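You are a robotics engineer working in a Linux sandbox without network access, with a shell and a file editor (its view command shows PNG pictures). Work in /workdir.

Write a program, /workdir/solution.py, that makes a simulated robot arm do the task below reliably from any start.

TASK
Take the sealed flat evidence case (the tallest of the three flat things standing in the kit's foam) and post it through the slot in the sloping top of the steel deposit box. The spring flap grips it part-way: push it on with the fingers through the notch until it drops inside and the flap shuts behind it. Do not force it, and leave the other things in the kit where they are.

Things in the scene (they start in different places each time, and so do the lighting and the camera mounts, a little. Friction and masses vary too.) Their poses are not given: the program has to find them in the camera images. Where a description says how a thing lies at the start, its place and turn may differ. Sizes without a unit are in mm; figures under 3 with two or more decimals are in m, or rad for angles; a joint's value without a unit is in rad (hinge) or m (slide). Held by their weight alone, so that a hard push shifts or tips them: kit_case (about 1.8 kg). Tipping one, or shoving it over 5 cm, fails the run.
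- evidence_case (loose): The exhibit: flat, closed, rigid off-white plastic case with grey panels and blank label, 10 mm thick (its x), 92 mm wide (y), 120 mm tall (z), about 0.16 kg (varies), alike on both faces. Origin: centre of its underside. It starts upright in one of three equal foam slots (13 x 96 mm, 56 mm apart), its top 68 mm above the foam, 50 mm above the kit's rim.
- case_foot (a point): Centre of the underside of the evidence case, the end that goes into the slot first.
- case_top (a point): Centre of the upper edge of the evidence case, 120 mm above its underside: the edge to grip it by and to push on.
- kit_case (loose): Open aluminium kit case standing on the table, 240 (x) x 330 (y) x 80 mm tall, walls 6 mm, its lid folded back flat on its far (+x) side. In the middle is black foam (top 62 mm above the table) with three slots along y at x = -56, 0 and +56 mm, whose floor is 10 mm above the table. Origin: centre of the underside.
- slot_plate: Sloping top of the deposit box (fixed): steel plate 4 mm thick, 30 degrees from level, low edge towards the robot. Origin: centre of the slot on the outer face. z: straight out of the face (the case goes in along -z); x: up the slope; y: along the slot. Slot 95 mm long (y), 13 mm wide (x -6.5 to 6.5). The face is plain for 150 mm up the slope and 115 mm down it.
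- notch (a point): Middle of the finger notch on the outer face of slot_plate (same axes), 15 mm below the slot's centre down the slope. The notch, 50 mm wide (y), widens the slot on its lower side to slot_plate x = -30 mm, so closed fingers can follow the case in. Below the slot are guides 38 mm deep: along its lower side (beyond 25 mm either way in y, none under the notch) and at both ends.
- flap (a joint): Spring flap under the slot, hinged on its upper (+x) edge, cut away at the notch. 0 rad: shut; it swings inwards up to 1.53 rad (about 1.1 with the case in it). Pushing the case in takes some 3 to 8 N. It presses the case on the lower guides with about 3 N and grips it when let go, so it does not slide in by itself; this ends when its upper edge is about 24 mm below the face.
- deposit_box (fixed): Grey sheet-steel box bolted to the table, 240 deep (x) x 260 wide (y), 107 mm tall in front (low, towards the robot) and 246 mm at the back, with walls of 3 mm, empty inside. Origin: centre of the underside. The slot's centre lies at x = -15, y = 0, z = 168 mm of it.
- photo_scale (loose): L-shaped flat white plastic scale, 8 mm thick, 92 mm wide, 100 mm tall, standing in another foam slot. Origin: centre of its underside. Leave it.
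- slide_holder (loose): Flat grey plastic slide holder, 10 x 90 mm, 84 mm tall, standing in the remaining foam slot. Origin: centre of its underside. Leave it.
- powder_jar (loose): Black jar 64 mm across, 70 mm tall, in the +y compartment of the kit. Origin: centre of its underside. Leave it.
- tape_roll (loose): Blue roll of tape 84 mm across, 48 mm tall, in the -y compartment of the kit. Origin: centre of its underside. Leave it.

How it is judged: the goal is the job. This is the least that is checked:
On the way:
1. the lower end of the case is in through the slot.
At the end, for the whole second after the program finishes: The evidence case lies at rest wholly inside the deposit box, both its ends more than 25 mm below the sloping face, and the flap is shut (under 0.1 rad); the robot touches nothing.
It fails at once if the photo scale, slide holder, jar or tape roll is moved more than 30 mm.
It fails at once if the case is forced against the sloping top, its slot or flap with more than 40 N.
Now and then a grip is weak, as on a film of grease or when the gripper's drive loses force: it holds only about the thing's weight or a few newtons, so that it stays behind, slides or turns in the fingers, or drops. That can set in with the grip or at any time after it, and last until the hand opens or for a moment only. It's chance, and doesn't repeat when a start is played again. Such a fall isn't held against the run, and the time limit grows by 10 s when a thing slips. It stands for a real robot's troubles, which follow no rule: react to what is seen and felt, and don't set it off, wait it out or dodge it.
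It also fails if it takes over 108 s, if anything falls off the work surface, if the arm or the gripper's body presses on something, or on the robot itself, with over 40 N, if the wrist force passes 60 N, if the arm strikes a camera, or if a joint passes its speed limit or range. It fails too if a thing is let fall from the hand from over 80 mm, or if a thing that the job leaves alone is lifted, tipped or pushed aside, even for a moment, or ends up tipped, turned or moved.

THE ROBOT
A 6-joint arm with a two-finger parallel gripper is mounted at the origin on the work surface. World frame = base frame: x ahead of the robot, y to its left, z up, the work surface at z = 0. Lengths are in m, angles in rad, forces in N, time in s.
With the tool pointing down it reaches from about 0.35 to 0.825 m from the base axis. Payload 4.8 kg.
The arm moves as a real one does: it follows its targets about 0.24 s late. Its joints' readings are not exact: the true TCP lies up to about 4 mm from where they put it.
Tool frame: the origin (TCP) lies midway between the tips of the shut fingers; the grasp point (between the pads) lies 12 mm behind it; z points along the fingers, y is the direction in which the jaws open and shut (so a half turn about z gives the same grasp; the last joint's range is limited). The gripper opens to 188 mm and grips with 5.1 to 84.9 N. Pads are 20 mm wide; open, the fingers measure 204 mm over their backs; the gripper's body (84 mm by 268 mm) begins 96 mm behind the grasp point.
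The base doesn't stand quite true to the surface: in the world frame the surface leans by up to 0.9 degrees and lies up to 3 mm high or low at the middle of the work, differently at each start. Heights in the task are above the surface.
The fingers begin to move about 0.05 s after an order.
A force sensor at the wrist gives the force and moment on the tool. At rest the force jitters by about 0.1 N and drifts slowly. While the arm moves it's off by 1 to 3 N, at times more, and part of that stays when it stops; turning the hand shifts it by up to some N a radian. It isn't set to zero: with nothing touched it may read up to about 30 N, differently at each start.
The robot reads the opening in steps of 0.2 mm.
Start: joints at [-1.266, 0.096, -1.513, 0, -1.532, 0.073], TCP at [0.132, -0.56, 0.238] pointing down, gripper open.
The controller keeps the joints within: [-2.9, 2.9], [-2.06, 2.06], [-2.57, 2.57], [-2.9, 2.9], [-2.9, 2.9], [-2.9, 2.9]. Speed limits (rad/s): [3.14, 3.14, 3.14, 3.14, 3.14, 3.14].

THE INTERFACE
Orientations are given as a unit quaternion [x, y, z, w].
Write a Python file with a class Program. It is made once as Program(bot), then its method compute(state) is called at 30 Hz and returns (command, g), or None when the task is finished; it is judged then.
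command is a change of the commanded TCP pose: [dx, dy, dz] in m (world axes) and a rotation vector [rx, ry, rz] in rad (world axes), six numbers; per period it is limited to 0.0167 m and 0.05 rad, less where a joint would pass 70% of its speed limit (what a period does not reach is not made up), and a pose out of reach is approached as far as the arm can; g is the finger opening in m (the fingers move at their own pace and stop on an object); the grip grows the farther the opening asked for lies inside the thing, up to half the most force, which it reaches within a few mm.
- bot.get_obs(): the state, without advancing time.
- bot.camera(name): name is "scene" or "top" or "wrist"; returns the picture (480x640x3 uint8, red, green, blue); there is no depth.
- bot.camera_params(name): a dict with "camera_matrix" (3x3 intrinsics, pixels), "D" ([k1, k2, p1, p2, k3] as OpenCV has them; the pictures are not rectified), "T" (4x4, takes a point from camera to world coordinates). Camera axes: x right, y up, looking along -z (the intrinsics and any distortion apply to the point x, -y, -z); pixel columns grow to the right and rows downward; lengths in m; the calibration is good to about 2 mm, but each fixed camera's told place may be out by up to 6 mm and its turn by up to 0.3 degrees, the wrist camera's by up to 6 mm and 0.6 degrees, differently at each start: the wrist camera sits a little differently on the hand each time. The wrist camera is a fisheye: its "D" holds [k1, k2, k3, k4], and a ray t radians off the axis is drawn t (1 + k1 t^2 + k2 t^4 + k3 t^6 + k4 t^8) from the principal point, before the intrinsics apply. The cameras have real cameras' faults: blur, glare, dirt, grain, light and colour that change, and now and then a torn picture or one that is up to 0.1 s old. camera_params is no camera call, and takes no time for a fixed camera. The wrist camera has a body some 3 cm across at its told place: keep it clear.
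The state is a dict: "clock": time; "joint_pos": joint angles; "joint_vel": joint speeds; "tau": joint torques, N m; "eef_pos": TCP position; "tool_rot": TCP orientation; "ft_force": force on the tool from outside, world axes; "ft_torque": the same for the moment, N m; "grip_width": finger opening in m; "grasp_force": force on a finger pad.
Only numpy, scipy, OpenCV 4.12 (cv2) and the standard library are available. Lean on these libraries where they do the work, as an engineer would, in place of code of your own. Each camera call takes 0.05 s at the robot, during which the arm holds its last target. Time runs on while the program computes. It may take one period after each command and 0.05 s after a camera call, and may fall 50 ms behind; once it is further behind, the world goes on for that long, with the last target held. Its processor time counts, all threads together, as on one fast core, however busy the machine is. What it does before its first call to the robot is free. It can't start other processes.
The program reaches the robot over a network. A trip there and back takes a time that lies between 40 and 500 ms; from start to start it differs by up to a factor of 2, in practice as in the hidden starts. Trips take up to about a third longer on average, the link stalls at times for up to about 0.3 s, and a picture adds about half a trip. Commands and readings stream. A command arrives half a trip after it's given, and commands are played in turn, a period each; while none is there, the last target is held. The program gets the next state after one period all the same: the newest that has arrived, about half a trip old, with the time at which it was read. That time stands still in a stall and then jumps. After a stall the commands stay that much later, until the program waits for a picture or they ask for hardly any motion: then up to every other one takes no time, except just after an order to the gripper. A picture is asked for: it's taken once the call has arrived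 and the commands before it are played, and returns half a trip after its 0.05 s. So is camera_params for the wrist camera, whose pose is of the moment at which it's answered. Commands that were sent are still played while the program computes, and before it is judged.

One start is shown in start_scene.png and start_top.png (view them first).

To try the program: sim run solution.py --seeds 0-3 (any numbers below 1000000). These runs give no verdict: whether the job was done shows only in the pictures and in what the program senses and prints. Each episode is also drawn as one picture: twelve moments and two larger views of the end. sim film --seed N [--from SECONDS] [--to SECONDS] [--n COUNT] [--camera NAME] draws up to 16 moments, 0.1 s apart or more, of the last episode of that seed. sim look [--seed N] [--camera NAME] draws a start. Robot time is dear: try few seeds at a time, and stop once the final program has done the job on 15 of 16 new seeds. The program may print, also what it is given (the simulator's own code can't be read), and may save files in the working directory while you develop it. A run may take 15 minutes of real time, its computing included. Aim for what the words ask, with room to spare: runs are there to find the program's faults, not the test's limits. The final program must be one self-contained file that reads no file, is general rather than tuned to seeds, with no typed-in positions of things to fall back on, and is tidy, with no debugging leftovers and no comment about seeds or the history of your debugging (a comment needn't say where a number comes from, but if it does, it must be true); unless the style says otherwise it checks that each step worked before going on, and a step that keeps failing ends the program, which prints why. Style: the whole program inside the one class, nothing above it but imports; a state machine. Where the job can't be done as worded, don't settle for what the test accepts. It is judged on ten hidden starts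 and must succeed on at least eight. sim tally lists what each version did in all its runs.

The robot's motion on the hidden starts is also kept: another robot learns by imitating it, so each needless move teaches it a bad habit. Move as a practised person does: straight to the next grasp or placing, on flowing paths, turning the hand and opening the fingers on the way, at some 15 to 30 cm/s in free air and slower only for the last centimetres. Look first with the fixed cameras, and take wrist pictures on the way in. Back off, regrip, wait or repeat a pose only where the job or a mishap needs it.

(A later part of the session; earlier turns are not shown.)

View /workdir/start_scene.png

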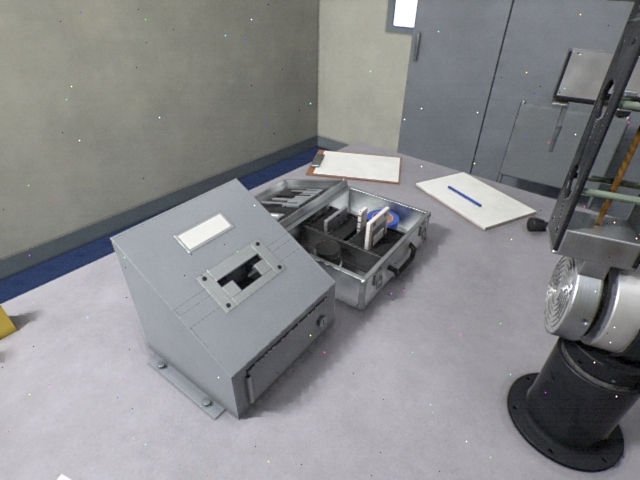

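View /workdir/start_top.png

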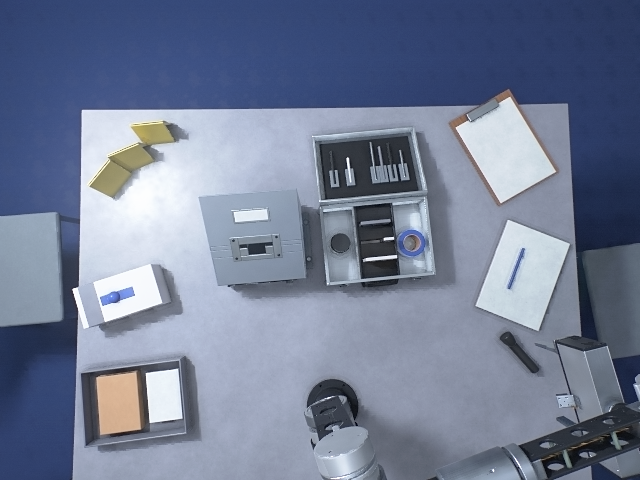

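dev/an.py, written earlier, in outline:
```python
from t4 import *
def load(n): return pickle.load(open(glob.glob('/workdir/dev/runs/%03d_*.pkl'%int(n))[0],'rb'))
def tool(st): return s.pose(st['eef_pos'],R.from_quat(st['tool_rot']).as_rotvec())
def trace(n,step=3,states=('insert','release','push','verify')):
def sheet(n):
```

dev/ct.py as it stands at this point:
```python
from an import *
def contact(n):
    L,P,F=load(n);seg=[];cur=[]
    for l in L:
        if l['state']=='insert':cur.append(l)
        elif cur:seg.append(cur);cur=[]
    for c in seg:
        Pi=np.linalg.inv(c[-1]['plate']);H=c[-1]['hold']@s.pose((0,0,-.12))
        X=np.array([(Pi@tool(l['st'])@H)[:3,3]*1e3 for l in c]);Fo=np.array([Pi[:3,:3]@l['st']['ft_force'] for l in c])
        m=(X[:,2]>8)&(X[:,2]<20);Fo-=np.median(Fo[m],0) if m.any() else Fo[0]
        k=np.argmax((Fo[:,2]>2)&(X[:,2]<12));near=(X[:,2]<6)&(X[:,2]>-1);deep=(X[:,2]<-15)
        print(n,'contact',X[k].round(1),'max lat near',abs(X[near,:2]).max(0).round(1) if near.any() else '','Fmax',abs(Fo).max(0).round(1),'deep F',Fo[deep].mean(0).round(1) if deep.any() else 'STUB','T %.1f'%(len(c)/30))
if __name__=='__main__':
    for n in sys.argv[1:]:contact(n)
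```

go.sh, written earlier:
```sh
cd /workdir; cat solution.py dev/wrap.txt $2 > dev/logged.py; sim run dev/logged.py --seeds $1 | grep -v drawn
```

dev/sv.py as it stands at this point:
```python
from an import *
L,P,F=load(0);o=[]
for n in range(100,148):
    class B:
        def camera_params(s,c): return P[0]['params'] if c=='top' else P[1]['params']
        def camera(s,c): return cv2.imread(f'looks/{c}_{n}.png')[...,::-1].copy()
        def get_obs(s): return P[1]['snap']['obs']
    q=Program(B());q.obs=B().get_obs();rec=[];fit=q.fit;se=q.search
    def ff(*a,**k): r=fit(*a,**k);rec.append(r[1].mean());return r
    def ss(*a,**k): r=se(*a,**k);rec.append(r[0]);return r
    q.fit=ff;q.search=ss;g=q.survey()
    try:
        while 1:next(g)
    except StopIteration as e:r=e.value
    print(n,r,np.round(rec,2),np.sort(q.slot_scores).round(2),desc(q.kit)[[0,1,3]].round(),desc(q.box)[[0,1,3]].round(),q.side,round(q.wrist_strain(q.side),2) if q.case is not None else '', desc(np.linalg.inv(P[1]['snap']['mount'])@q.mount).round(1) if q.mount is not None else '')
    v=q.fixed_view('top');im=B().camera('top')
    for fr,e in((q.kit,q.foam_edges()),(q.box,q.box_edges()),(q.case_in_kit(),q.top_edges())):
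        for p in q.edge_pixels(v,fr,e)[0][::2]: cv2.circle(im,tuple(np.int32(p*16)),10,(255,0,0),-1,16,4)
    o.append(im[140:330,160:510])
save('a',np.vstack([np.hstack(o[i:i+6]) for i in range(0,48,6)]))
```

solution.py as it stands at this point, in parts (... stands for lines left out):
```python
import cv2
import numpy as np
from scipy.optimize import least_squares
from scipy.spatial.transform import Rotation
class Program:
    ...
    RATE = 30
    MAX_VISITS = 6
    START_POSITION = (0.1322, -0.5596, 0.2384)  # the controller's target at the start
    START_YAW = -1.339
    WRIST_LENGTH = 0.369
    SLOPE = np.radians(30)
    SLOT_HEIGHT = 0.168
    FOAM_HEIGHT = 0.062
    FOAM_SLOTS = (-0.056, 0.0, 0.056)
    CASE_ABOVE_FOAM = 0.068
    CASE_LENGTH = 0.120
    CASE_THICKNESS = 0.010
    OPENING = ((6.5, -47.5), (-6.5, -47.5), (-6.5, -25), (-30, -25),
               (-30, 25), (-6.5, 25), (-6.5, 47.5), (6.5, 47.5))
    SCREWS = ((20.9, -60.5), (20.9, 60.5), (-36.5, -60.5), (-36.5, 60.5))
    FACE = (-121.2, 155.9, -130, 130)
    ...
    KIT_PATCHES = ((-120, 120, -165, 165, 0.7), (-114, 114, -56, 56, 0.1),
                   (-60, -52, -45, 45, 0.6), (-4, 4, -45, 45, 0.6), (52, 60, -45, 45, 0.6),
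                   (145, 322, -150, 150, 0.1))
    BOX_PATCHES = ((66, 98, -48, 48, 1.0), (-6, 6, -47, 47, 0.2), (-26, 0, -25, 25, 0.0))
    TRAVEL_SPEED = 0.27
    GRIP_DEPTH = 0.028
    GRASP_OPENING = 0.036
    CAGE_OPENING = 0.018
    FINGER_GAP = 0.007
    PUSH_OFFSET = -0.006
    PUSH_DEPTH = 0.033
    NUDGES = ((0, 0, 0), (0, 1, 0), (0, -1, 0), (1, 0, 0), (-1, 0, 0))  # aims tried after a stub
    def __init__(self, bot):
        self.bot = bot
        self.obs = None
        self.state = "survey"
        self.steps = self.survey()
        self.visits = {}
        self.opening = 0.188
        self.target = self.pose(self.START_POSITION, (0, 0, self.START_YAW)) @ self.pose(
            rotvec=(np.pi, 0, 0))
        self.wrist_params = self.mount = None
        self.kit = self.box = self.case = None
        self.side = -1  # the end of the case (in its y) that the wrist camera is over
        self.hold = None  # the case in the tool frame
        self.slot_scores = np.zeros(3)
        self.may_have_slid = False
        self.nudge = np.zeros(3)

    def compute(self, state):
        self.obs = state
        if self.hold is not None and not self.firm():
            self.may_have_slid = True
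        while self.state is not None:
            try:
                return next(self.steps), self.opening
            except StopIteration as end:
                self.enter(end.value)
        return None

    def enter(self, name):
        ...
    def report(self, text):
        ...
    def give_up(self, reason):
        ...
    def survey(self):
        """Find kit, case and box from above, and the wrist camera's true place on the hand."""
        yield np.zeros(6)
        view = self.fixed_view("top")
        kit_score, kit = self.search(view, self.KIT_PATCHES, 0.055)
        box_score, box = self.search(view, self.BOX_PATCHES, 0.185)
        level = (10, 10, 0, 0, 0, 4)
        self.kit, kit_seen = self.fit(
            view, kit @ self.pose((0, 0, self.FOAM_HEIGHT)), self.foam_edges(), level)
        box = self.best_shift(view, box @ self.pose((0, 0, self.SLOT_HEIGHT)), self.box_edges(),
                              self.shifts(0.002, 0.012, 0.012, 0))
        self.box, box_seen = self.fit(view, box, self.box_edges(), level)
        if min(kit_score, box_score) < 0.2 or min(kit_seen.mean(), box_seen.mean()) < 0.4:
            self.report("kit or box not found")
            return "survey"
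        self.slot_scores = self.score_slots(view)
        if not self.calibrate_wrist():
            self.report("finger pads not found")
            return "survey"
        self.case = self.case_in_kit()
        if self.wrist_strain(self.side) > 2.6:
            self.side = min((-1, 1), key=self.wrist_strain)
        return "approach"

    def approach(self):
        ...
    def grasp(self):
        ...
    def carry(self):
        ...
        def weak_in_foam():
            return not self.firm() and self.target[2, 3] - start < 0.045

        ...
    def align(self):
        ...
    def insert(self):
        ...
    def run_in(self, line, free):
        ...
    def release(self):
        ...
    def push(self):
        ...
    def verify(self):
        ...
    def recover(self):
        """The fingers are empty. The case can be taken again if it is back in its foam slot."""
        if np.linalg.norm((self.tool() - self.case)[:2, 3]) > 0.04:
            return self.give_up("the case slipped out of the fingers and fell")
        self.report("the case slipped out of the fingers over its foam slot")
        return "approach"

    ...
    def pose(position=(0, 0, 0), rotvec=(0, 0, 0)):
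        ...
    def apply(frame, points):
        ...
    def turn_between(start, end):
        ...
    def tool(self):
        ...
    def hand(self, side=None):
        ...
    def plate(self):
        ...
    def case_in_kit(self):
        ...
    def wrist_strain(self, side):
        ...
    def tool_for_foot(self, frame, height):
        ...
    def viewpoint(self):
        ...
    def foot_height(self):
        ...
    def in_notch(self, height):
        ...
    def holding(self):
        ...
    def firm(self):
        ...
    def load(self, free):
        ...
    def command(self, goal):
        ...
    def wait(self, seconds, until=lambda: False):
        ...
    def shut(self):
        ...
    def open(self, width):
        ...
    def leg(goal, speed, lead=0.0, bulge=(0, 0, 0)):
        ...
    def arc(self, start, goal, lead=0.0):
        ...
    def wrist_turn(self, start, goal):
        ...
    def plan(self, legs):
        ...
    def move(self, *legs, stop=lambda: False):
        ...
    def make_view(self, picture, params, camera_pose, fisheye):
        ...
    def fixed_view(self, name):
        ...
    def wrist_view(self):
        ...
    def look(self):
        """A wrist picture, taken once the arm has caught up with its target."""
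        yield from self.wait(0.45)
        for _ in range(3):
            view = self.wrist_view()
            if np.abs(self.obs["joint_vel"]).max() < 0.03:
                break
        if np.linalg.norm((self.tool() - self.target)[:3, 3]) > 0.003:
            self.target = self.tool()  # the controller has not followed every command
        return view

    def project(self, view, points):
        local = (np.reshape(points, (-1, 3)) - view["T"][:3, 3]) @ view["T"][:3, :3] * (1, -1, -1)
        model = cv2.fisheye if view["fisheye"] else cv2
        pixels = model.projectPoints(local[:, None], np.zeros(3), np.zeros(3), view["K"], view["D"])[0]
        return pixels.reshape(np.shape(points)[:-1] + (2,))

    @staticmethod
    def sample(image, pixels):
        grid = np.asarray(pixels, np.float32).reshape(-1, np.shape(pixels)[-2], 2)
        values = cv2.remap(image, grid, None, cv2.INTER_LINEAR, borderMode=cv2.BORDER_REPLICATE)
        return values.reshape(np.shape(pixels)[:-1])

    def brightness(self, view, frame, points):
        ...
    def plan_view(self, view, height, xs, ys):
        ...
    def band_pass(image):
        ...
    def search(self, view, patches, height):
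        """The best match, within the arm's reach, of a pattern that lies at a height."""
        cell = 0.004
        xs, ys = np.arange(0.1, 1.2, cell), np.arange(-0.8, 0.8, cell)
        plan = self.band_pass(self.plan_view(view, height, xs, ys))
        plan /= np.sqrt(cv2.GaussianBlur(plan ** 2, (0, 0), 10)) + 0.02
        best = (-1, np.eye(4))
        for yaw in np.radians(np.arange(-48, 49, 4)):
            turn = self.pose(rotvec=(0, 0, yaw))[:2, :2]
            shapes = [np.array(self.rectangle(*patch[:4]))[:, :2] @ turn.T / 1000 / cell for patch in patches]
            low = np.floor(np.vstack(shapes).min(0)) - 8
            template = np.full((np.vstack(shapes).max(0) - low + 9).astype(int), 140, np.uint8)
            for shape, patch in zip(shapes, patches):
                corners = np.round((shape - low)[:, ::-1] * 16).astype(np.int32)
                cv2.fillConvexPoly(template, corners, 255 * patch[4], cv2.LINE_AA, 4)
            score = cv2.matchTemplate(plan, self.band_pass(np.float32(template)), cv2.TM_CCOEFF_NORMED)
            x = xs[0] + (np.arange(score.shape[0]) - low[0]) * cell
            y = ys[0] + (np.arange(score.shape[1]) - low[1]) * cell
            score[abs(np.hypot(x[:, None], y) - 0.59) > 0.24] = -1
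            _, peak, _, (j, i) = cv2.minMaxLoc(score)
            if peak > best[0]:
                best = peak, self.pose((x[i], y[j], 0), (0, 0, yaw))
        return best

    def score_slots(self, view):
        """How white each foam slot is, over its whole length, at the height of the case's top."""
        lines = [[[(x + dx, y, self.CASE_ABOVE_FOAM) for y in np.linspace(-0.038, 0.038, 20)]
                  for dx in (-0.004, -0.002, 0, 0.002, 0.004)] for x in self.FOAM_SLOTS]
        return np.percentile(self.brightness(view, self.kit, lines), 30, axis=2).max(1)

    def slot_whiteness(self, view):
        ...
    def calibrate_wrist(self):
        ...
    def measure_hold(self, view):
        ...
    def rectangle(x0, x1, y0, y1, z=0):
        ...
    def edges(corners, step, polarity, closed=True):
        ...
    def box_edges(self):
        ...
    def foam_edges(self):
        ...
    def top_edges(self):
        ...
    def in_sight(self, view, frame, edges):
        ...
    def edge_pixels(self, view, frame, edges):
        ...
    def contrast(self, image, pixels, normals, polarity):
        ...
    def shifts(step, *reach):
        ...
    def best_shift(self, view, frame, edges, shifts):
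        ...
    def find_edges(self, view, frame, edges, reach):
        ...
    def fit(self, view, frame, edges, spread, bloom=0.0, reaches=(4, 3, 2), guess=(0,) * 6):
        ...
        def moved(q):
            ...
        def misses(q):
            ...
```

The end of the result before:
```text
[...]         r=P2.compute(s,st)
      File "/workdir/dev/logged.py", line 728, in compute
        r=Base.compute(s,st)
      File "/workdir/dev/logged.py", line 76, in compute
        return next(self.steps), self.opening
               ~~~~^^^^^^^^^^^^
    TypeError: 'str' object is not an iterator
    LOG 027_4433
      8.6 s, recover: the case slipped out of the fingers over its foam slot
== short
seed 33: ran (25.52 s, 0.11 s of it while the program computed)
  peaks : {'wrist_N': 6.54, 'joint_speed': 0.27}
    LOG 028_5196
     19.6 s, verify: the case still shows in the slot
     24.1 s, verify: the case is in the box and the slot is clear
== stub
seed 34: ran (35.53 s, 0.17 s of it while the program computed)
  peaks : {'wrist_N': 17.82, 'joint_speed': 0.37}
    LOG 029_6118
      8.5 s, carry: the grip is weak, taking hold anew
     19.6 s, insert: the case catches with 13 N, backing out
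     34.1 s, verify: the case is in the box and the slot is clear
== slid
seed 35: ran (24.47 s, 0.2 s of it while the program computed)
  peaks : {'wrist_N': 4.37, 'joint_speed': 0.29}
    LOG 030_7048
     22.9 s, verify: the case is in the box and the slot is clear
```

```bash
cd /workdir; python3 - <<'E'
s=open('solution.py').read()
def rep(a,b):
    global s
    assert s.count(a)==1,a
    s=s.replace(a,b)
def between(a,b,new):
    global s
    i=s.index(a);j=s.index(b,i);s=s[:i]+new+s[j:]
between("        kit_score, kit = self.search","            self.report(\"kit or box not found\")",'''        kit_seen, self.kit = self.locate(view, self.KIT_PATCHES, self.foam_edges(), self.FOAM_HEIGHT, 0.055)
        box_seen, self.box = self.locate(view, self.BOX_PATCHES, self.box_edges(), self.SLOT_HEIGHT, 0.185)
        if min(kit_seen, box_seen) < 0.45:
''')
rep('''        """The best match, within the arm's reach, of a pattern that lies at a height."""''','''        """Matches, within the arm's reach, of a pattern that lies at a height: (score, x, y, yaw)."""''')
rep("        best = (-1, np.eye(4))\n","        matches = []\n")
between("            _, peak, _, (j, i) = cv2.minMaxLoc(score)","    def score_slots",'''            for _ in range(3):
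                _, peak, _, (j, i) = cv2.minMaxLoc(score)
                matches.append((peak, x[i], y[j], yaw))
                cv2.circle(score, (j, i), 12, -1, -1)
        return np.array(sorted(matches, reverse=True))

    def locate(self, view, patches, edges, frame_height, pattern_height):
        """Of the best matches, the one whose edges fit best: (share of edges seen, pose)."""
        matches, fits = self.search(view, patches, pattern_height), []
        matches = matches[matches[:, 0] > matches[0, 0] - 0.2]
        while len(matches) and len(fits) < 4:
            score, x, y, yaw = matches[0]
            frame = self.best_shift(view, self.pose((x, y, frame_height), (0, 0, yaw)), edges,
                                    self.shifts(0.002, 0.012, 0.012, 0))
            frame, seen = self.fit(view, frame, edges, (10, 10, 0, 0, 0, 4))
            fits.append((score + seen.mean(), seen.mean(), frame))
            matches = matches[np.hypot(matches[:, 1] - x, matches[:, 2] - y) > 0.04]
        return max(fits, key=lambda fit: fit[0])[1:]

''')
rep('''        if np.linalg.norm((self.tool() - self.case)[:2, 3]) > 0.04:
            return self.give_up("the case slipped out of the fingers and fell")
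        self.report("the case slipped out of the fingers over its foam slot")
''','''        if np.linalg.norm((self.tool() - self.case)[:2, 3]) > 0.04:
            return self.give_up("the case slipped out of the fingers and fell")
        self.report("the case slipped out of the fingers over its foam slot")
        yield from self.open(self.GRASP_OPENING)
''')
open('solution.py','w').write(s)
E
cd dev; sed -i 's/q.fit=ff;q.search=ss;/q.fit=ff;import time;t0=time.time();/; s/    print(n,r,/    print(n,r,round(time.time()-t0,2),/' sv.py; python3 sv.py | cut -c1-130; python3 - <<'E'
from an import *
for n in(25,26,29):
    L,P,F=load(n);print(n,[(l['state'][0],round(l['st']['grasp_force']),round(l['st']['grip_width']*1e3,1)) for l in L[::6] if l['state'] in('carry','insert','grasp')][:60])
E
python3 ct.py 25 26 28 29 30
```

```text
100 approach 0.55 [0.98 0.91 0.34 0.24 1.  ] [0.23 0.71 1.03] [564. 285. -25.] [ 578. -202.   12.] -1 2.5 [ 1.8  3.7  0.9  0.3  0.
101 approach 0.48 [0.84 0.5  0.85 1.  ] [0.51 0.54 0.93] [ 557. -254.   19.] [571. 211.  -6.] -1 2.4 [ 0.3  2.6 -0.6 -0.2  0.   0.
102 approach 0.41 [0.99 0.84 1.  ] [0.7  0.8  0.99] [486. 306.   7.] [ 554. -202.    2.] -1 2.11 [ 1.6 -3.9  5.  -0.   0.1  0. ]
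103 approach 0.59 [0.87 0.79 0.77 0.33 0.19 0.05 1.  ] [0.37 0.58 0.84] [ 581. -139.   10.] [523. 228.   5.] -1 2.24 [-1.7  2.   1
104 approach 0.5 [0.89 0.5  0.5  0.91 1.  ] [0.48 0.64 1.  ] [552. 225.   5.] [ 533. -200.   -4.] -1 1.94 [ 2.4  3.2 -0.1  0.1  0.
105 approach 0.67 [0.99 0.64 0.84 0.3  0.4  0.01 1.  ] [0.34 0.75 0.85] [577. 232.   4.] [ 532. -254.   -1.] -1 1.96 [-4.4 -1.1 -0
106 approach 0.56 [0.91 0.52 0.22 0.86 0.13 0.28 0.05 1.  ] [0.17 0.4  0.92] [ 572. -182.  -11.] [547. 203.  -8.] -1 2.48 [ 0.5 -0
107 approach 0.58 [0.98 0.85 0.31 0.23 0.36 1.  ] [0.17 0.71 0.99] [471. 166.  -8.] [ 552. -227.   13.] -1 2.11 [-1.  -0.5  2.7 -0
108 approach 0.46 [0.9  0.52 0.83 1.  ] [0.65 0.65 0.95] [518. 179. -25.] [ 495. -261.    8.] -1 2.38 [ 1.6  3.   4.7  0.2  0.  -0
109 approach 0.62 [0.91 0.51 0.   0.44 0.95 0.31 1.  ] [0.29 0.6  0.86] [ 539. -271.  -12.] [535. 261.  -2.] -1 2.47 [-4.5 -1.4 -0
110 approach 0.4 [0.9  0.85 1.  ] [0.55 0.6  0.93] [ 493. -242.   17.] [538. 213.   5.] -1 2.17 [ 1.   3.9 -1.5 -0.   0.  -0.1]
111 approach 0.44 [0.94 0.91 1.  ] [0.39 0.54 0.98] [421. 152.  -8.] [ 553. -235.   13.] -1 2.15 [-0.4  1.9  0.2 -0.4 -0.1 -0.2]
112 approach 0.51 [0.99 0.6  0.72 0.76 1.  ] [0.38 0.55 0.96] [460. 142. -10.] [ 522. -218.   -9.] -1 2.09 [-2.6 -0.7 -0.9 -0.3 -0
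113 approach 0.43 [0.94 0.88 1.  ] [0.32 0.61 0.9 ] [480. 203.   7.] [ 533. -210.  -10.] -1 1.99 [ 0.5 -5.2 -1.1  0.2  0.2 -0. ]
114 approach 0.55 [0.82 0.48 0.33 0.41 0.93 1.  ] [0.31 0.55 0.94] [ 557. -265.   11.] [550. 210.  -1.] -1 2.31 [ 0.6  0.9  4.  -0
115 approach 0.44 [0.86 0.5  0.78 1.  ] [0.54 0.58 0.95] [ 459. -184.    3.] [550. 241.  -2.] -1 2.41 [ 1.5 -4.1  5.7  0.  -0.  -0
116 approach 0.49 [0.98 0.68 0.91 1.  ] [0.56 0.74 0.85] [519. 201.   4.] [ 559. -217.    2.] -1 1.97 [ 4.2 -5.1  0.2  0.4  0.  -0
117 approach 0.46 [0.9  0.32 0.03 0.77 0.84 1.  ] [0.27 0.68 1.07] [559. 290. -10.] [ 527. -241.   -4.] -1 2.38 [ 0.7 -3.8  5.1  0
118 approach 0.47 [0.9  0.46 0.69 0.21 0.26 0.08 1.  ] [0.41 0.66 0.84] [ 561. -226.   14.] [560. 231.  13.] -1 1.95 [ 3.1 -1.5  2
119 approach 0.32 [0.98 0.79 1.  ] [0.35 0.74 0.88] [565. 128.  -5.] [ 562. -264.  -15.] -1 2.02 [-0.2  5.9 -0.5  0.3  0.1  0.1]
120 approach 0.33 [0.99 0.82 1.  ] [0.35 0.68 0.93] [506. 192. -14.] [ 547. -208.   -4.] -1 2.28 [ 4.  -1.4  1.5  0.2 -0.  -0.2]
121 approach 0.32 [0.93 0.77 1.  ] [0.59 0.65 1.06] [485. 192.  16.] [ 533. -197.   -4.] -1 1.76 [-2.7 -3.  -2.5 -0.2  0.  -0.1]
122 approach 0.32 [1.   0.86 1.  ] [0.53 0.62 1.06] [533. 187. -15.] [ 581. -220.  -12.] -1 2.33 [-0.1  0.7  4.2  0.2 -0.  -0.1]
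123 approach 0.44 [0.98 0.44 0.83 1.  ] [0.31 0.54 0.85] [ 484. -167.   11.] [534. 213.  -7.] -1 2.51 [ 1.4  1.4 -1.6 -0.2 -0.  -0
124 approach 0.36 [0.84 0.49 0.85 1.  ] [0.34 0.63 0.91] [ 522. -187.   -7.] [537. 232.   2.] -1 2.29 [ 0.1  2.8  3.2 -0.3 -0.1 -0
125 approach 0.41 [0.94 0.17 0.54 0.   0.92 1.  ] [0.64 0.74 1.05] [570. 292. -15.] [ 534. -219.   11.] -1 2.47 [-1.  -0.7 -0.1  0
126 approach 0.57 [1.   0.89 0.21 0.12 1.  ] [0.35 0.77 0.86] [538. 165.  20.] [ 532. -241.   12.] -1 1.62 [ 2.8  1.   1.1 -0.   0
127 approach 0.52 [0.91 0.48 0.   0.32 0.98 1.  ] [0.3  0.66 1.08] [520. 257.  30.] [ 513. -209.    7.] -1 1.61 [ 2.6  1.1  3.4 -0
128 approach 0.44 [0.96 0.88 1.  ] [0.32 0.49 0.91] [ 473. -227.   -6.] [545. 232.   9.] -1 2.09 [-2.1 -4.1 -0.7  0.2 -0.  -0.1]
129 approach 0.68 [0.89 0.34 0.67 0.5  0.84 0.02 0.29 0.2  1.  ] [0.28 0.59 0.96] [ 577. -281.    6.] [491. 199.  -3.] -1 2.45 [3.
130 approach 0.5 [1.   0.19 0.27 0.56 0.81 1.  ] [0.19 0.23 0.93] [ 543. -230.  -29.] [504. 220.  -1.] -1 2.42 [-4.6  2.4  2.1 -0.
131 approach 0.44 [0.89 0.39 0.51 0.86 1.  ] [0.27 0.59 0.91] [531. 148.  -6.] [ 527. -210.    0.] -1 2.05 [ 3.  -2.9  1.4 -0.3 -0
132 approach 0.58 [0.96 0.56 0.79 0.12 0.28 0.15 1.  ] [0.26 0.49 0.92] [ 563. -166.    6.] [471. 236.  13.] -1 2.12 [-1.3 -0.3 -1
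133 approach 0.4 [0.87 0.99 1.  ] [0.27 0.44 0.97] [545. 116.  16.] [ 531. -252.   11.] -1 1.6 [ 1.2 -3.1 -2.4  0.1  0.  -0.2]
134 approach 0.44 [0.94 0.67 0.88 1.  ] [0.44 0.52 0.9 ] [ 471. -207.   12.] [551. 240.   4.] -1 2.23 [ 5.1 -4.2  2.3  0.3  0.1  0
135 approach 0.5 [0.99 0.62 0.63 0.01 0.97 1.  ] [0.19 0.64 0.87] [549. 135.  10.] [ 515. -231.   -0.] -1 1.73 [ 2.7 -0.6  6.2 -0.
136 approach 0.4 [0.9  0.86 1.  ] [0.31 0.71 0.94] [564. 238. -11.] [ 584. -219.   -9.] -1 2.22 [ 6.1 -2.6  2.6 -0.1 -0.  -0. ]
137 approach 0.43 [1.   0.82 0.85 1.  ] [0.32 0.63 0.9 ] [562. 126. -11.] [ 557. -231.   -5.] -1 2.12 [-1.3 -5.6 -0.3  0.2  0.  -0
138 approach 0.45 [0.98 0.81 0.23 1.  ] [0.45 0.69 1.01] [479. 225.  15.] [ 573. -197.  -10.] -1 1.85 [ 8.2 -2.3 -0.6 -0.  -0.2 -0
139 approach 0.4 [0.98 0.7  0.2  0.22 1.  ] [0.31 0.68 0.95] [476. 271.   9.] [ 561. -237.  -11.] -1 2.08 [ 2.5  3.3 -0.8  0.2  0.
140 approach 0.3 [0.98 0.86 1.  ] [0.59 0.67 0.93] [557. 299.  -1.] [ 548. -204.  -10.] -1 2.18 [ 2.4 -0.  -1.5 -0.2 -0.  -0.1]
141 approach 0.32 [0.89 0.87 1.  ] [0.24 0.47 0.89] [ 526. -190.  -23.] [528. 239.  -7.] -1 2.55 [-0.1  3.8 -2.5  0.   0.1  0. ]
142 approach 0.36 [0.92 0.57 0.85 1.  ] [0.23 0.54 0.88] [ 613. -141.   -1.] [493. 215.  -7.] -1 2.58 [-1.1  3.3  0.5 -0.2 -0.2  0
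143 approach 0.43 [0.86 0.48 0.12 0.46 0.88 1.  ] [0.5  0.67 1.06] [528. 263. -10.] [ 564. -224.  -12.] -1 2.26 [ 0.  -0.3  4.5 -0
144 approach 0.32 [0.93 0.88 1.  ] [0.21 0.53 0.93] [ 526. -184.  -13.] [520. 220.  10.] -1 2.08 [ 2.4 -2.6  6.1  0.4  0.1 -0.2]
145 approach 0.4 [0.97 0.8  1.  ] [0.35 0.61 0.89] [547. 168. -15.] [ 554. -218.    7.] -1 2.24 [-0.4  3.3 -3.2 -0.2 -0.1  0.2]
146 approach 0.47 [0.97 0.43 0.9  1.  ] [0.25 0.68 0.95] [497. 316. -20.] [ 560. -230.    5.] 1 2.24 [-4.   2.5  1.6  0.4  0.2 -0.
147 approach 0.45 [0.94 0.72 0.85 1.  ] [0.22 0.57 0.9 ] [ 573. -212.    3.] [539. 231.   6.] -1 2.19 [-0.6 -1.4  5.4 -0.3 -0.1  0
25 [('g', 0, 36.1), ('g', 0, 36.1), ('g', 0, 36.1), ('g', 0, 36.1), ('g', 0, 36.1), ('g', 0, 36.1), ('g', 0, 36.1), ('g', 0, 36.1), ('g', 0, 36.1), ('g', 0, 17.3), ('c', 42, 9.7), ('c', 42, 9.7), ('c', 42, 9.7), ('c', 4, 9.9), ('c', 6, 10.1), ('c', 2, 9.9), ('c', 2, 9.9), ('c', 2, 9.9), ('c', 2, 9.9), ('c', 3, 9.9), ('c', 3, 9.9), ('c', 3, 9.9), ('c', 3, 9.9), ('c', 3, 9.9), ('i', 3, 9.9), ('i', 3, 9.9), ('i', 3, 9.9), ('i', 3, 9.9), ('i', 3, 9.9), ('i', 3, 9.9), ('i', 3, 9.9), ('i', 3, 9.9), ('i', 3, 9.9), ('i', 3, 9.9), ('i', 3, 9.9), ('i', 3, 9.9), ('i', 3, 9.9), ('i', 3, 9.9), ('i', 3, 9.9), ('i', 3, 9.9), ('i', 3, 9.9), ('i', 3, 9.9), ('i', 3, 9.9), ('i', 3, 9.9), ('i', 3, 9.9), ('i', 3, 9.9), ('i', 3, 9.9), ('i', 3, 9.9), ('i', 3, 9.9), ('i', 3, 9.9), ('i', 3, 9.9), ('i', 3, 9.9), ('i', 3, 9.9), ('i', 3, 9.9), ('i', 3, 9.9), ('i', 4, 9.9), ('i', 5, 10.1), ('i', 6, 10.1), ('i', 8, 10.1), ('i', 8, 10.1)]
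26 [('g', 0, 36.1), ('g', 0, 36.1), ('g', 0, 36.1), ('g', 0, 36.1), ('g', 0, 36.1), ('g', 0, 36.1), ('g', 0, 36.1), ('g', 0, 36.1), ('g', 0, 36.1), ('c', 42, 9.7), ('c', 42, 9.7), ('c', 42, 9.7), ('c', 42, 9.7), ('c', 42, 9.9), ('c', 42, 9.7), ('c', 42, 9.7), ('c', 42, 9.7), ('c', 42, 9.7), ('c', 42, 9.7), ('c', 42, 9.7), ('c', 42, 9.7), ('c', 42, 9.7), ('c', 42, 9.7), ('c', 42, 9.7), ('c', 42, 9.7), ('c', 42, 9.7), ('i', 42, 9.7), ('i', 42, 9.7), ('i', 42, 9.7), ('i', 42, 9.7), ('i', 42, 9.7), ('i', 42, 9.7), ('i', 42, 9.7), ('i', 42, 9.7), ('i', 42, 9.7), ('i', 42, 9.7), ('i', 42, 9.7), ('i', 42, 9.7), ('i', 42, 9.7), ('i', 42, 9.7), ('i', 8, 9.9), ('i', 3, 9.9), ('i', 3, 9.9), ('i', 3, 9.9), ('i', 3, 9.9), ('i', 3, 9.9), ('i', 3, 9.9), ('i', 3, 9.9), ('i', 3, 9.9)]
29 [('g', 0, 36.1), ('g', 0, 36.1), ('g', 0, 36.1), ('g', 0, 36.1), ('g', 0, 36.1), ('g', 0, 36.1), ('g', 0, 36.1), ('g', 0, 36.1), ('g', 0, 36.1), ('g', 0, 15.6), ('c', 42, 9.7), ('c', 12, 9.9), ('c', 12, 9.9), ('g', 0, 33.3), ('g', 0, 35.9), ('g', 0, 36.1), ('g', 0, 36.1), ('g', 0, 36.1), ('g', 0, 36.1), ('c', 42, 9.7), ('c', 42, 9.7), ('c', 42, 9.7), ('c', 42, 9.7), ('c', 42, 9.7), ('c', 42, 9.7), ('c', 42, 9.7), ('c', 42, 9.7), ('c', 42, 9.7), ('c', 42, 9.7), ('c', 42, 9.7), ('c', 42, 9.7), ('c', 42, 9.7), ('c', 42, 9.7), ('c', 42, 9.7), ('c', 42, 9.7), ('c', 42, 9.7), ('i', 42, 9.7), ('i', 42, 9.7), ('i', 42, 9.7), ('i', 42, 9.7), ('i', 42, 9.7), ('i', 42, 9.7), ('i', 42, 9.7), ('i', 42, 9.7), ('i', 42, 9.7), ('i', 42, 9.7), ('i', 42, 9.7), ('i', 42, 9.7), ('i', 42, 9.7), ('i', 42, 9.7), ('i', 42, 9.7), ('i', 42, 9.7), ('i', 42, 9.7), ('i', 42, 9.7), ('i', 42, 9.7), ('i', 42, 9.7), ('i', 42, 9.7), ('i', 42, 9.7), ('i', 42, 9.7), ('i', 42, 9.7)]
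25 contact [ 0.4  0.1 -4.4] max lat near [0.1 0.3] Fmax [2.  1.7 5.1] deep F [-1.6  0.4  1.7] T 7.3
26 contact [-0.3  0.2 -4.6] max lat near [0.3 0.2] Fmax [1.8 1.3 4.7] deep F [0.5 0.1 2.4] T 4.7
28 contact [ 0. -0. -4.] max lat near [0.1 0.1] Fmax [3.6 1.2 5. ] deep F [-2.7  0.1  1.2] T 4.4
29 contact [-0.   3.9  0.2] max lat near [2.7 9.2] Fmax [ 2.7  4.  20.2] deep F STUB T 6.3
29 contact [ 0.1 -0.2 -4.5] max lat near [0.1 0.1] Fmax [1.8 1.3 4.5] deep F [-0.8 -0.1  1.8] T 6.6
30 contact [-0.1 -0.1 10.6] max lat near [0.9 0.3] Fmax [3.  1.2 5.5] deep F [-2.4 -0.2  1.4] T 5.3
```

```bash
cd /workdir; sed -i 's/self.target\[2, 3\] - start < 0.045/self.target[2, 3] - start < 0.07/' solution.py; cd dev; python3 - <<'E'
from an import *
L,P,F=load(29);print([(l['state'][0],round(l['st']['grasp_force'])) for l in L if l['hold'] is not None and l['st']['grasp_force']<35][:40]);print([p['snap']['may_have_slid'] for p in P])
trace(29,4,('insert',))
E
sed -i "s/'lift':3,'ins':75/'lift':0,'ins':88/; s/(.0115 if MODE=='back' else .00993)/(.0115 if MODE=='back' else .0102)/" inj.txt
i=36; for m in lift ins back; do (cat inj.txt; echo "MODE='$m'") > d.txt; echo == $m; sh go.sh $i-$i dev/d.txt | grep -v -e printed -e '1 run' | sed 's/(forces.*limit)//'; i=$((i+1)); done
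```

```text
[('c', 24), ('c', 32), ('c', 14), ('r', 1), ('r', 0), ('r', 0), ('r', 0), ('r', 0), ('r', 0), ('r', 0), ('r', 0), ('r', 0), ('r', 0), ('r', 0), ('r', 0), ('r', 0), ('r', 0), ('r', 0), ('r', 0), ('r', 0), ('r', 0), ('r', 0), ('r', 0), ('r', 0), ('r', 0), ('r', 0), ('r', 0), ('r', 0), ('r', 0), ('r', 0), ('r', 0), ('r', 0), ('r', 0), ('r', 0)]
[False, False, False, True, True, True]
-- survey 0.00 
-- approach 0.00 
-- grasp 5.87 
-- carry 8.25 [ -0.  -0. -28. -90.   0. 180.]
-- grasp 9.02 
-- carry 10.22 [ -0.  -0. -28. -90.   0. 180.]
-- align 13.48 [ -0.  -0. -28. -90.   0. 180.]
-- insert 13.95 [   1.65   -0.06  -27.77  -90.      0.01 -179.18]
13.95 [-8.2 27.3 49.1] [-13.8  29.7  52. ] [0. 0. 0.] 9.7 42
14.66 [-6.5 22.6 46.3] [-8.4 27.5 49.6] [ 0.6  0.  -0.3] 9.7 42
14.79 [-2.6 11.4 42.7] [-8.4 27.5 49.5] [ 0.3 -0.1  0.1] 9.7 42
14.93 [-0.1  4.4 39. ] [-8.3 27.4 49.5] [ 0.3  0.2 -0.2] 9.7 42
15.05 [-0.   4.  35.3] [-8.2 26.9 48.9] [ 0.3  0.4 -0.1] 9.7 42
15.19 [ 0.   4.  31.6] [-5.8 22.9 46.7] [ 0.   0.4 -0. ] 9.7 42
15.21 [-0.   4.  28.9] [-5.4 22.2 46.3] [-0.2  0.5 -0.6] 9.7 42
15.46 [-0.   4.  27.9] [-1.1  8.7 40.2] [ 0.8 -0.2 -0.3] 9.7 42
15.59 [-0.   4.  27.7] [-0.8  5.4 37.4] [ 0.2  0.  -0.9] 9.7 42
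15.72 [-0.   4.  27.6] [-0.6  3.9 36.3] [ 0.3  0.2 -0.1] 9.7 42
15.86 [-0.   4.  27.6] [-0.1  2.4 35. ] [ 0.3 -0.2  0.1] 9.7 42
15.99 [-0.   4.  27.4] [ 1.5  2.1 33.3] [ 0.3 -0.  -0.5] 9.7 42
16.12 [-0.   4.  26.3] [ 2.2  2.3 31.5] [0.2 0.  0.4] 9.7 42
16.26 [-0.   4.  24.6] [ 1.1  3.2 29.4] [ 0.1  0.1 -0.7] 9.7 42
16.39 [-0.   4.  22.8] [ 0.5  3.7 28.5] [ 0.3  0.1 -0.1] 9.7 42
16.52 [-0.   4.  21.5] [ 0.3  3.9 27.8] [ 0.3  0.4 -0.2] 9.7 42
16.66 [-0.   4.  20.6] [ 0.1  4.  26.7] [ 0.4 -0.  -0.3] 9.7 42
16.79 [-0.   4.  19.6] [-0.   4.  25.1] [ 0.   0.4 -0.4] 9.7 42
16.93 [-0.   4.  18.2] [-0.1  4.1 23.5] [ 0.5  0.6 -0.6] 9.7 42
17.06 [-0.   4.  16.6] [-0.1  4.1 22.2] [ 0.6  0.  -0.3] 9.7 42
17.19 [-0.   4.  15.3] [-0.1  4.  21.1] [ 0.3  0.  -0.3] 9.7 42
17.32 [-0.   4.  14.1] [-0.1  4.  20. ] [ 0.3  0.1 -0. ] 9.7 42
17.45 [-0.  4. 13.] [-0.1  4.  18.8] [ 0.  -0.3  0.1] 9.7 42
17.59 [-0.   4.  11.7] [-0.1  4.  17.2] [ 0.3  0.4 -0. ] 9.7 42
17.73 [-0.   4.  10.3] [-0.1  4.  15.9] [ 0.  -0.1 -0.2] 9.7 42
17.86 [0.  4.  8.9] [-0.1  4.  14.7] [ 0.3  0.3 -0.2] 9.7 42
17.99 [-0.   4.   7.7] [-0.1  4.  13.5] [ 0.   0.2 -0.2] 9.7 42
18.12 [-0.   4.   6.5] [-0.1  4.  12.2] [ 0.3  0.  -0.2] 9.7 42
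18.26 [-0.   4.   5.2] [-0.1  4.  10.9] [ 0.3 -0.   0.1] 9.7 42
18.39 [-0.   4.   3.9] [-0.1  4.   9.6] [ 0.4  0.1 -0.1] 9.7 42
18.52 [-0.   4.   2.6] [-0.1  4.   8.3] [-0.  -0.1 -0.2] 9.7 42
18.66 [-0.   4.   1.3] [-0.1  4.   7. ] [ 0.3  0.3 -0.1] 9.7 42
18.79 [-0.  4.  0.] [-0.1  4.   5.8] [ 0.   0.5 -0.3] 9.7 42
18.93 [-0.   4.  -1.2] [-0.1  4.   4.5] [ 0.1  0.  -0.4] 9.7 42
19.06 [-0.   4.  -2.5] [-0.1  4.   3.1] [ 0.5 -0.  -0.5] 9.7 42
19.19 [-0.   4.  -3.8] [-0.1  4.   1.8] [ 0.3  0.  -0.2] 9.7 42
19.32 [-0.   4.  -5.1] [-0.1  4.   0.6] [ 0.2  0.3 -0.4] 9.7 42
19.46 [-0.   4.  -6.3] [0.1 3.7 0.1] [-0.3  0.4  5.2] 9.7 42
19.58 [-0.   4.  -6.9] [ 0.3  3.1 -0.2] [-1.2  0.5 11.5] 9.7 42
19.72 [-0.   4.  -4.9] [ 0.5  2.3 -0.6] [-1.1 -0.2 14.8] 9.7 42
19.86 [-0.   4.   2.9] [ 0.7  0.7 -1.2] [-1.6 -1.9 16.1] 9.7 42
19.99 [-0.   4.  11.4] [ 0.9 -0.5 -1.7] [-1.9 -2.4 17.7] 9.7 42
20.12 [-0.2  4.6 15.9] [ 0.9 -0.7 -1.8] [-2.2 -2.1 19.7] 9.7 42
20.25 [-1.6  9.1 22.5] [ 0.9 -0.7 -1.8] [-2.1 -2.3 19.7] 9.7 42
20.38 [-3.5 15.  31. ] [-0.8  1.9 -1.3] [ 2.2 -1.9  5.7] 9.7 42
20.52 [-5.4 20.9 39.5] [-2.3  7.9  2.5] [ 1.2 -0.  -0.4] 9.7 42
20.66 [-6.8 25.4 46.1] [-1.4  9.5  9.8] [-0.3 -0.9 -0.5] 9.7 42
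-- align 20.79 [   1.65   -0.06  -27.77  -90.      0.01 -179.18]
-- insert 21.25 [   2.     -0.07  -27.53  -89.99   -0.02 -177.17]
21.84 [-6.2 28.  44.6] [-6.6 29.3 46.3] [ 0.1  0.3 -0.5] 9.7 42
21.98 [-4.  18.  41.2] [-6.6 29.3 46.3] [-0.2  0.1 -0.4] 9.7 42
22.12 [-1.2  5.4 37.5] [-6.6 29.3 46.3] [-0.1 -0.1 -0.4] 9.7 42
22.24 [-0.   0.1 33.8] [-6.7 29.3 46.3] [ 0.   0.2 -0.6] 9.7 42
22.38 [-0.   0.  30.3] [-6.9 27.7 45.9] [0.5 0.4 1.1] 9.7 42
22.52 [ 0.   0.  28.3] [-7.8 20.6 40.8] [-0.6 -0.1 -0.8] 9.7 42
22.64 [-0.   0.  27.7] [-4.6 10.6 38.3] [ 0.5 -0.3  0. ] 9.7 42
22.77 [-0.   0.  27.6] [-2.6  3.6 35.3] [ 0.4 -0.6 -0.1] 9.7 42
22.92 [-0.  0. 27.] [-1.3  1.2 31.8] [-0.2  0.  -0.3] 9.7 42
23.05 [ 0.   0.  25.2] [-0.2  0.2 30. ] [-0.3 -0.1 -0.7] 9.7 42
23.18 [ 0.   0.  23.4] [ 0.5 -0.1 29.1] [-0.1  0.4 -0.5] 9.7 42
23.32 [ 0.   0.  22.2] [ 0.9 -0.3 28.8] [-0.1 -0.  -0.3] 9.7 42
23.44 [ 0.   0.  21.6] [ 1.3 -0.6 28.3] [-0.2  0.2 -0.1] 9.7 42
23.58 [ 0.   0.  21.1] [ 2.1 -1.  27.4] [ 0.5 -0.3  0.3] 9.7 42
23.71 [ 0.   0.  20.1] [ 1.1 -0.5 25.2] [ 0.1  0.1 -1. ] 9.7 42
23.85 [ 0.   0.  18.3] [ 0.5 -0.2 23.4] [ 0.2 -0.1 -0.8] 9.7 42
23.98 [ 0.   0.  16.6] [ 0.2 -0.1 22.4] [ 0.3 -0.1 -0.9] 9.7 42
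24.12 [ 0.   0.  15.4] [ 0.1 -0.  21.5] [ 0.2 -0.  -0.3] 9.7 42
24.24 [-0.   0.  14.4] [ 0.  -0.  20.5] [ 0.3  0.1 -0.5] 9.7 42
24.38 [-0.   0.  13.3] [-0.1  0.  18.9] [ 0.4  0.2 -0.1] 9.7 42
24.52 [ 0.   0.  11.9] [-0.1  0.  17.3] [ 0.3 -0.3 -0.3] 9.7 42
24.65 [-0.   0.  10.4] [-0.1  0.  16. ] [-0.3  0.2 -0.5] 9.7 42
24.77 [0.  0.  9.1] [-0.1  0.  15. ] [-0.3 -0.1 -0.1] 9.7 42
24.92 [0.  0.  7.9] [-0.1  0.  13.8] [ 0.1  0.  -0.2] 9.7 42
25.05 [0.  0.  6.8] [-0.1  0.  12.5] [ 0.3  0.1 -0.7] 9.7 42
25.18 [0.  0.  5.5] [-0.1  0.  11.1] [ 0.2 -0.2 -0.2] 9.7 42
25.32 [0.  0.  4.1] [-0.1  0.1  9.7] [ 0.2  0.1 -0.6] 9.7 42
25.45 [0.  0.  2.8] [-0.1  0.   8.5] [-0.1 -0.2 -0.5] 9.7 42
25.57 [-0.   0.   1.5] [-0.1  0.   7.4] [ 0.2 -0.2 -0.1] 9.7 42
25.72 [-0.   0.   0.3] [-0.1  0.   6. ] [-0.2 -0.2  0.2] 9.7 42
25.84 [ 0.  0. -1.] [-0.1  0.   4.8] [-0.1 -0.  -0.3] 9.7 42
25.98 [ 0.   0.  -2.3] [-0.1  0.1  3.4] [ 0.4 -0.1  0. ] 9.7 42
26.12 [ 0.   0.  -3.6] [-0.1  0.   2.1] [ 0.4  0.  -0.4] 9.7 42
26.24 [ 0.   0.  -4.9] [-0.1  0.   0.9] [ 0.5  0.  -0.1] 9.7 42
26.38 [ 0.   0.  -6.1] [-0.1  0.  -0.4] [ 0.2  0.2 -0. ] 9.7 42
26.52 [ 0.   0.  -7.4] [-0.1  0.  -1.7] [-0.1 -0.1 -0.3] 9.7 42
26.65 [ 0.   0.  -8.7] [-0.1  0.  -3. ] [-0.2  0.2 -0.1] 9.7 42
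26.78 [ -0.   0. -10.] [-0.1  0.  -4.3] [ 0.1 -0.2 -0.3] 9.7 42
26.91 [  0.   -0.  -11.1] [ 0.2 -0.4 -4.9] [-0.3  0.5  2.6] 9.7 42
27.05 [  0.    0.  -11.9] [ 0.1 -0.7 -6.2] [0.3 0.5 3.2] 9.7 42
27.18 [  0.    0.  -15.4] [-1.  -1.7 -7.4] [-0.1  0.5  3.1] 9.7 42
27.32 [  0.    0.  -23.7] [-1.  -1.9 -8.6] [-0.1  0.4  3.7] 9.7 42
27.45 [  0.    0.  -32.4] [-0.9 -1.8 -9.9] [-0.4  0.   3.2] 9.7 42
27.58 [  0.   0. -41.] [ -0.8  -1.5 -11.4] [-0.7 -0.5  3.7] 9.7 42
27.71 [  0.    0.  -49.7] [ -0.7  -0.7 -14.9] [-0.9  0.2  3.6] 9.7 42
27.84 [  0.    0.  -58.4] [ -0.7  -0.  -21.6] [-0.9  0.5  2.3] 9.7 42
27.98 [  0.   0. -67.] [ -0.7   0.3 -29.7] [-0.1  0.4  1.3] 9.7 42
28.12 [  0.   -0.  -75.7] [ -0.6   0.2 -38.4] [-0.9 -0.3  1.1] 9.7 42
28.25 [  0.    0.  -83.4] [ -0.7   0.  -46.8] [-1.6 -0.2  0.9] 9.7 42
28.38 [  0.    0.  -85.4] [ -0.7  -0.2 -55.3] [-1.  -0.4  1. ] 9.7 42
-- release 28.42 [   2.     -0.07  -27.53  -89.99   -0.02 -177.17]
-- push 29.98 
-- verify 32.01 
== lift
seed 36: ran (27.94 s, 0.13 s of it while the program computed)
  peaks : {'wrist_N': 5.88, 'joint_speed': 0.39}
    LOG 031_7979
      9.2 s, carry: the grip is weak, taking hold anew
     26.4 s, verify: the case is in the box and the slot is clear
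== ins
seed 37: ran (28.9 s, 0.19 s of it while the program computed)
  peaks : {'wrist_N': 7.86, 'joint_speed': 0.29}
    LOG 032_8852
     17.6 s, release: the case slid in the fingers, feeding it on
     20.4 s, release: the case slid in the fingers, feeding it on
     27.4 s, verify: the case is in the box and the slot is clear
== back
seed 38: ran (28.63 s, 0.12 s of it while the program computed)
  peaks : {'wrist_N': 6.51, 'joint_speed': 0.32}
    LOG 033_9723
      9.0 s, recover: the case slipped out of the fingers over its foam slot
     27.2 s, verify: the case is in the box and the slot is clear
```

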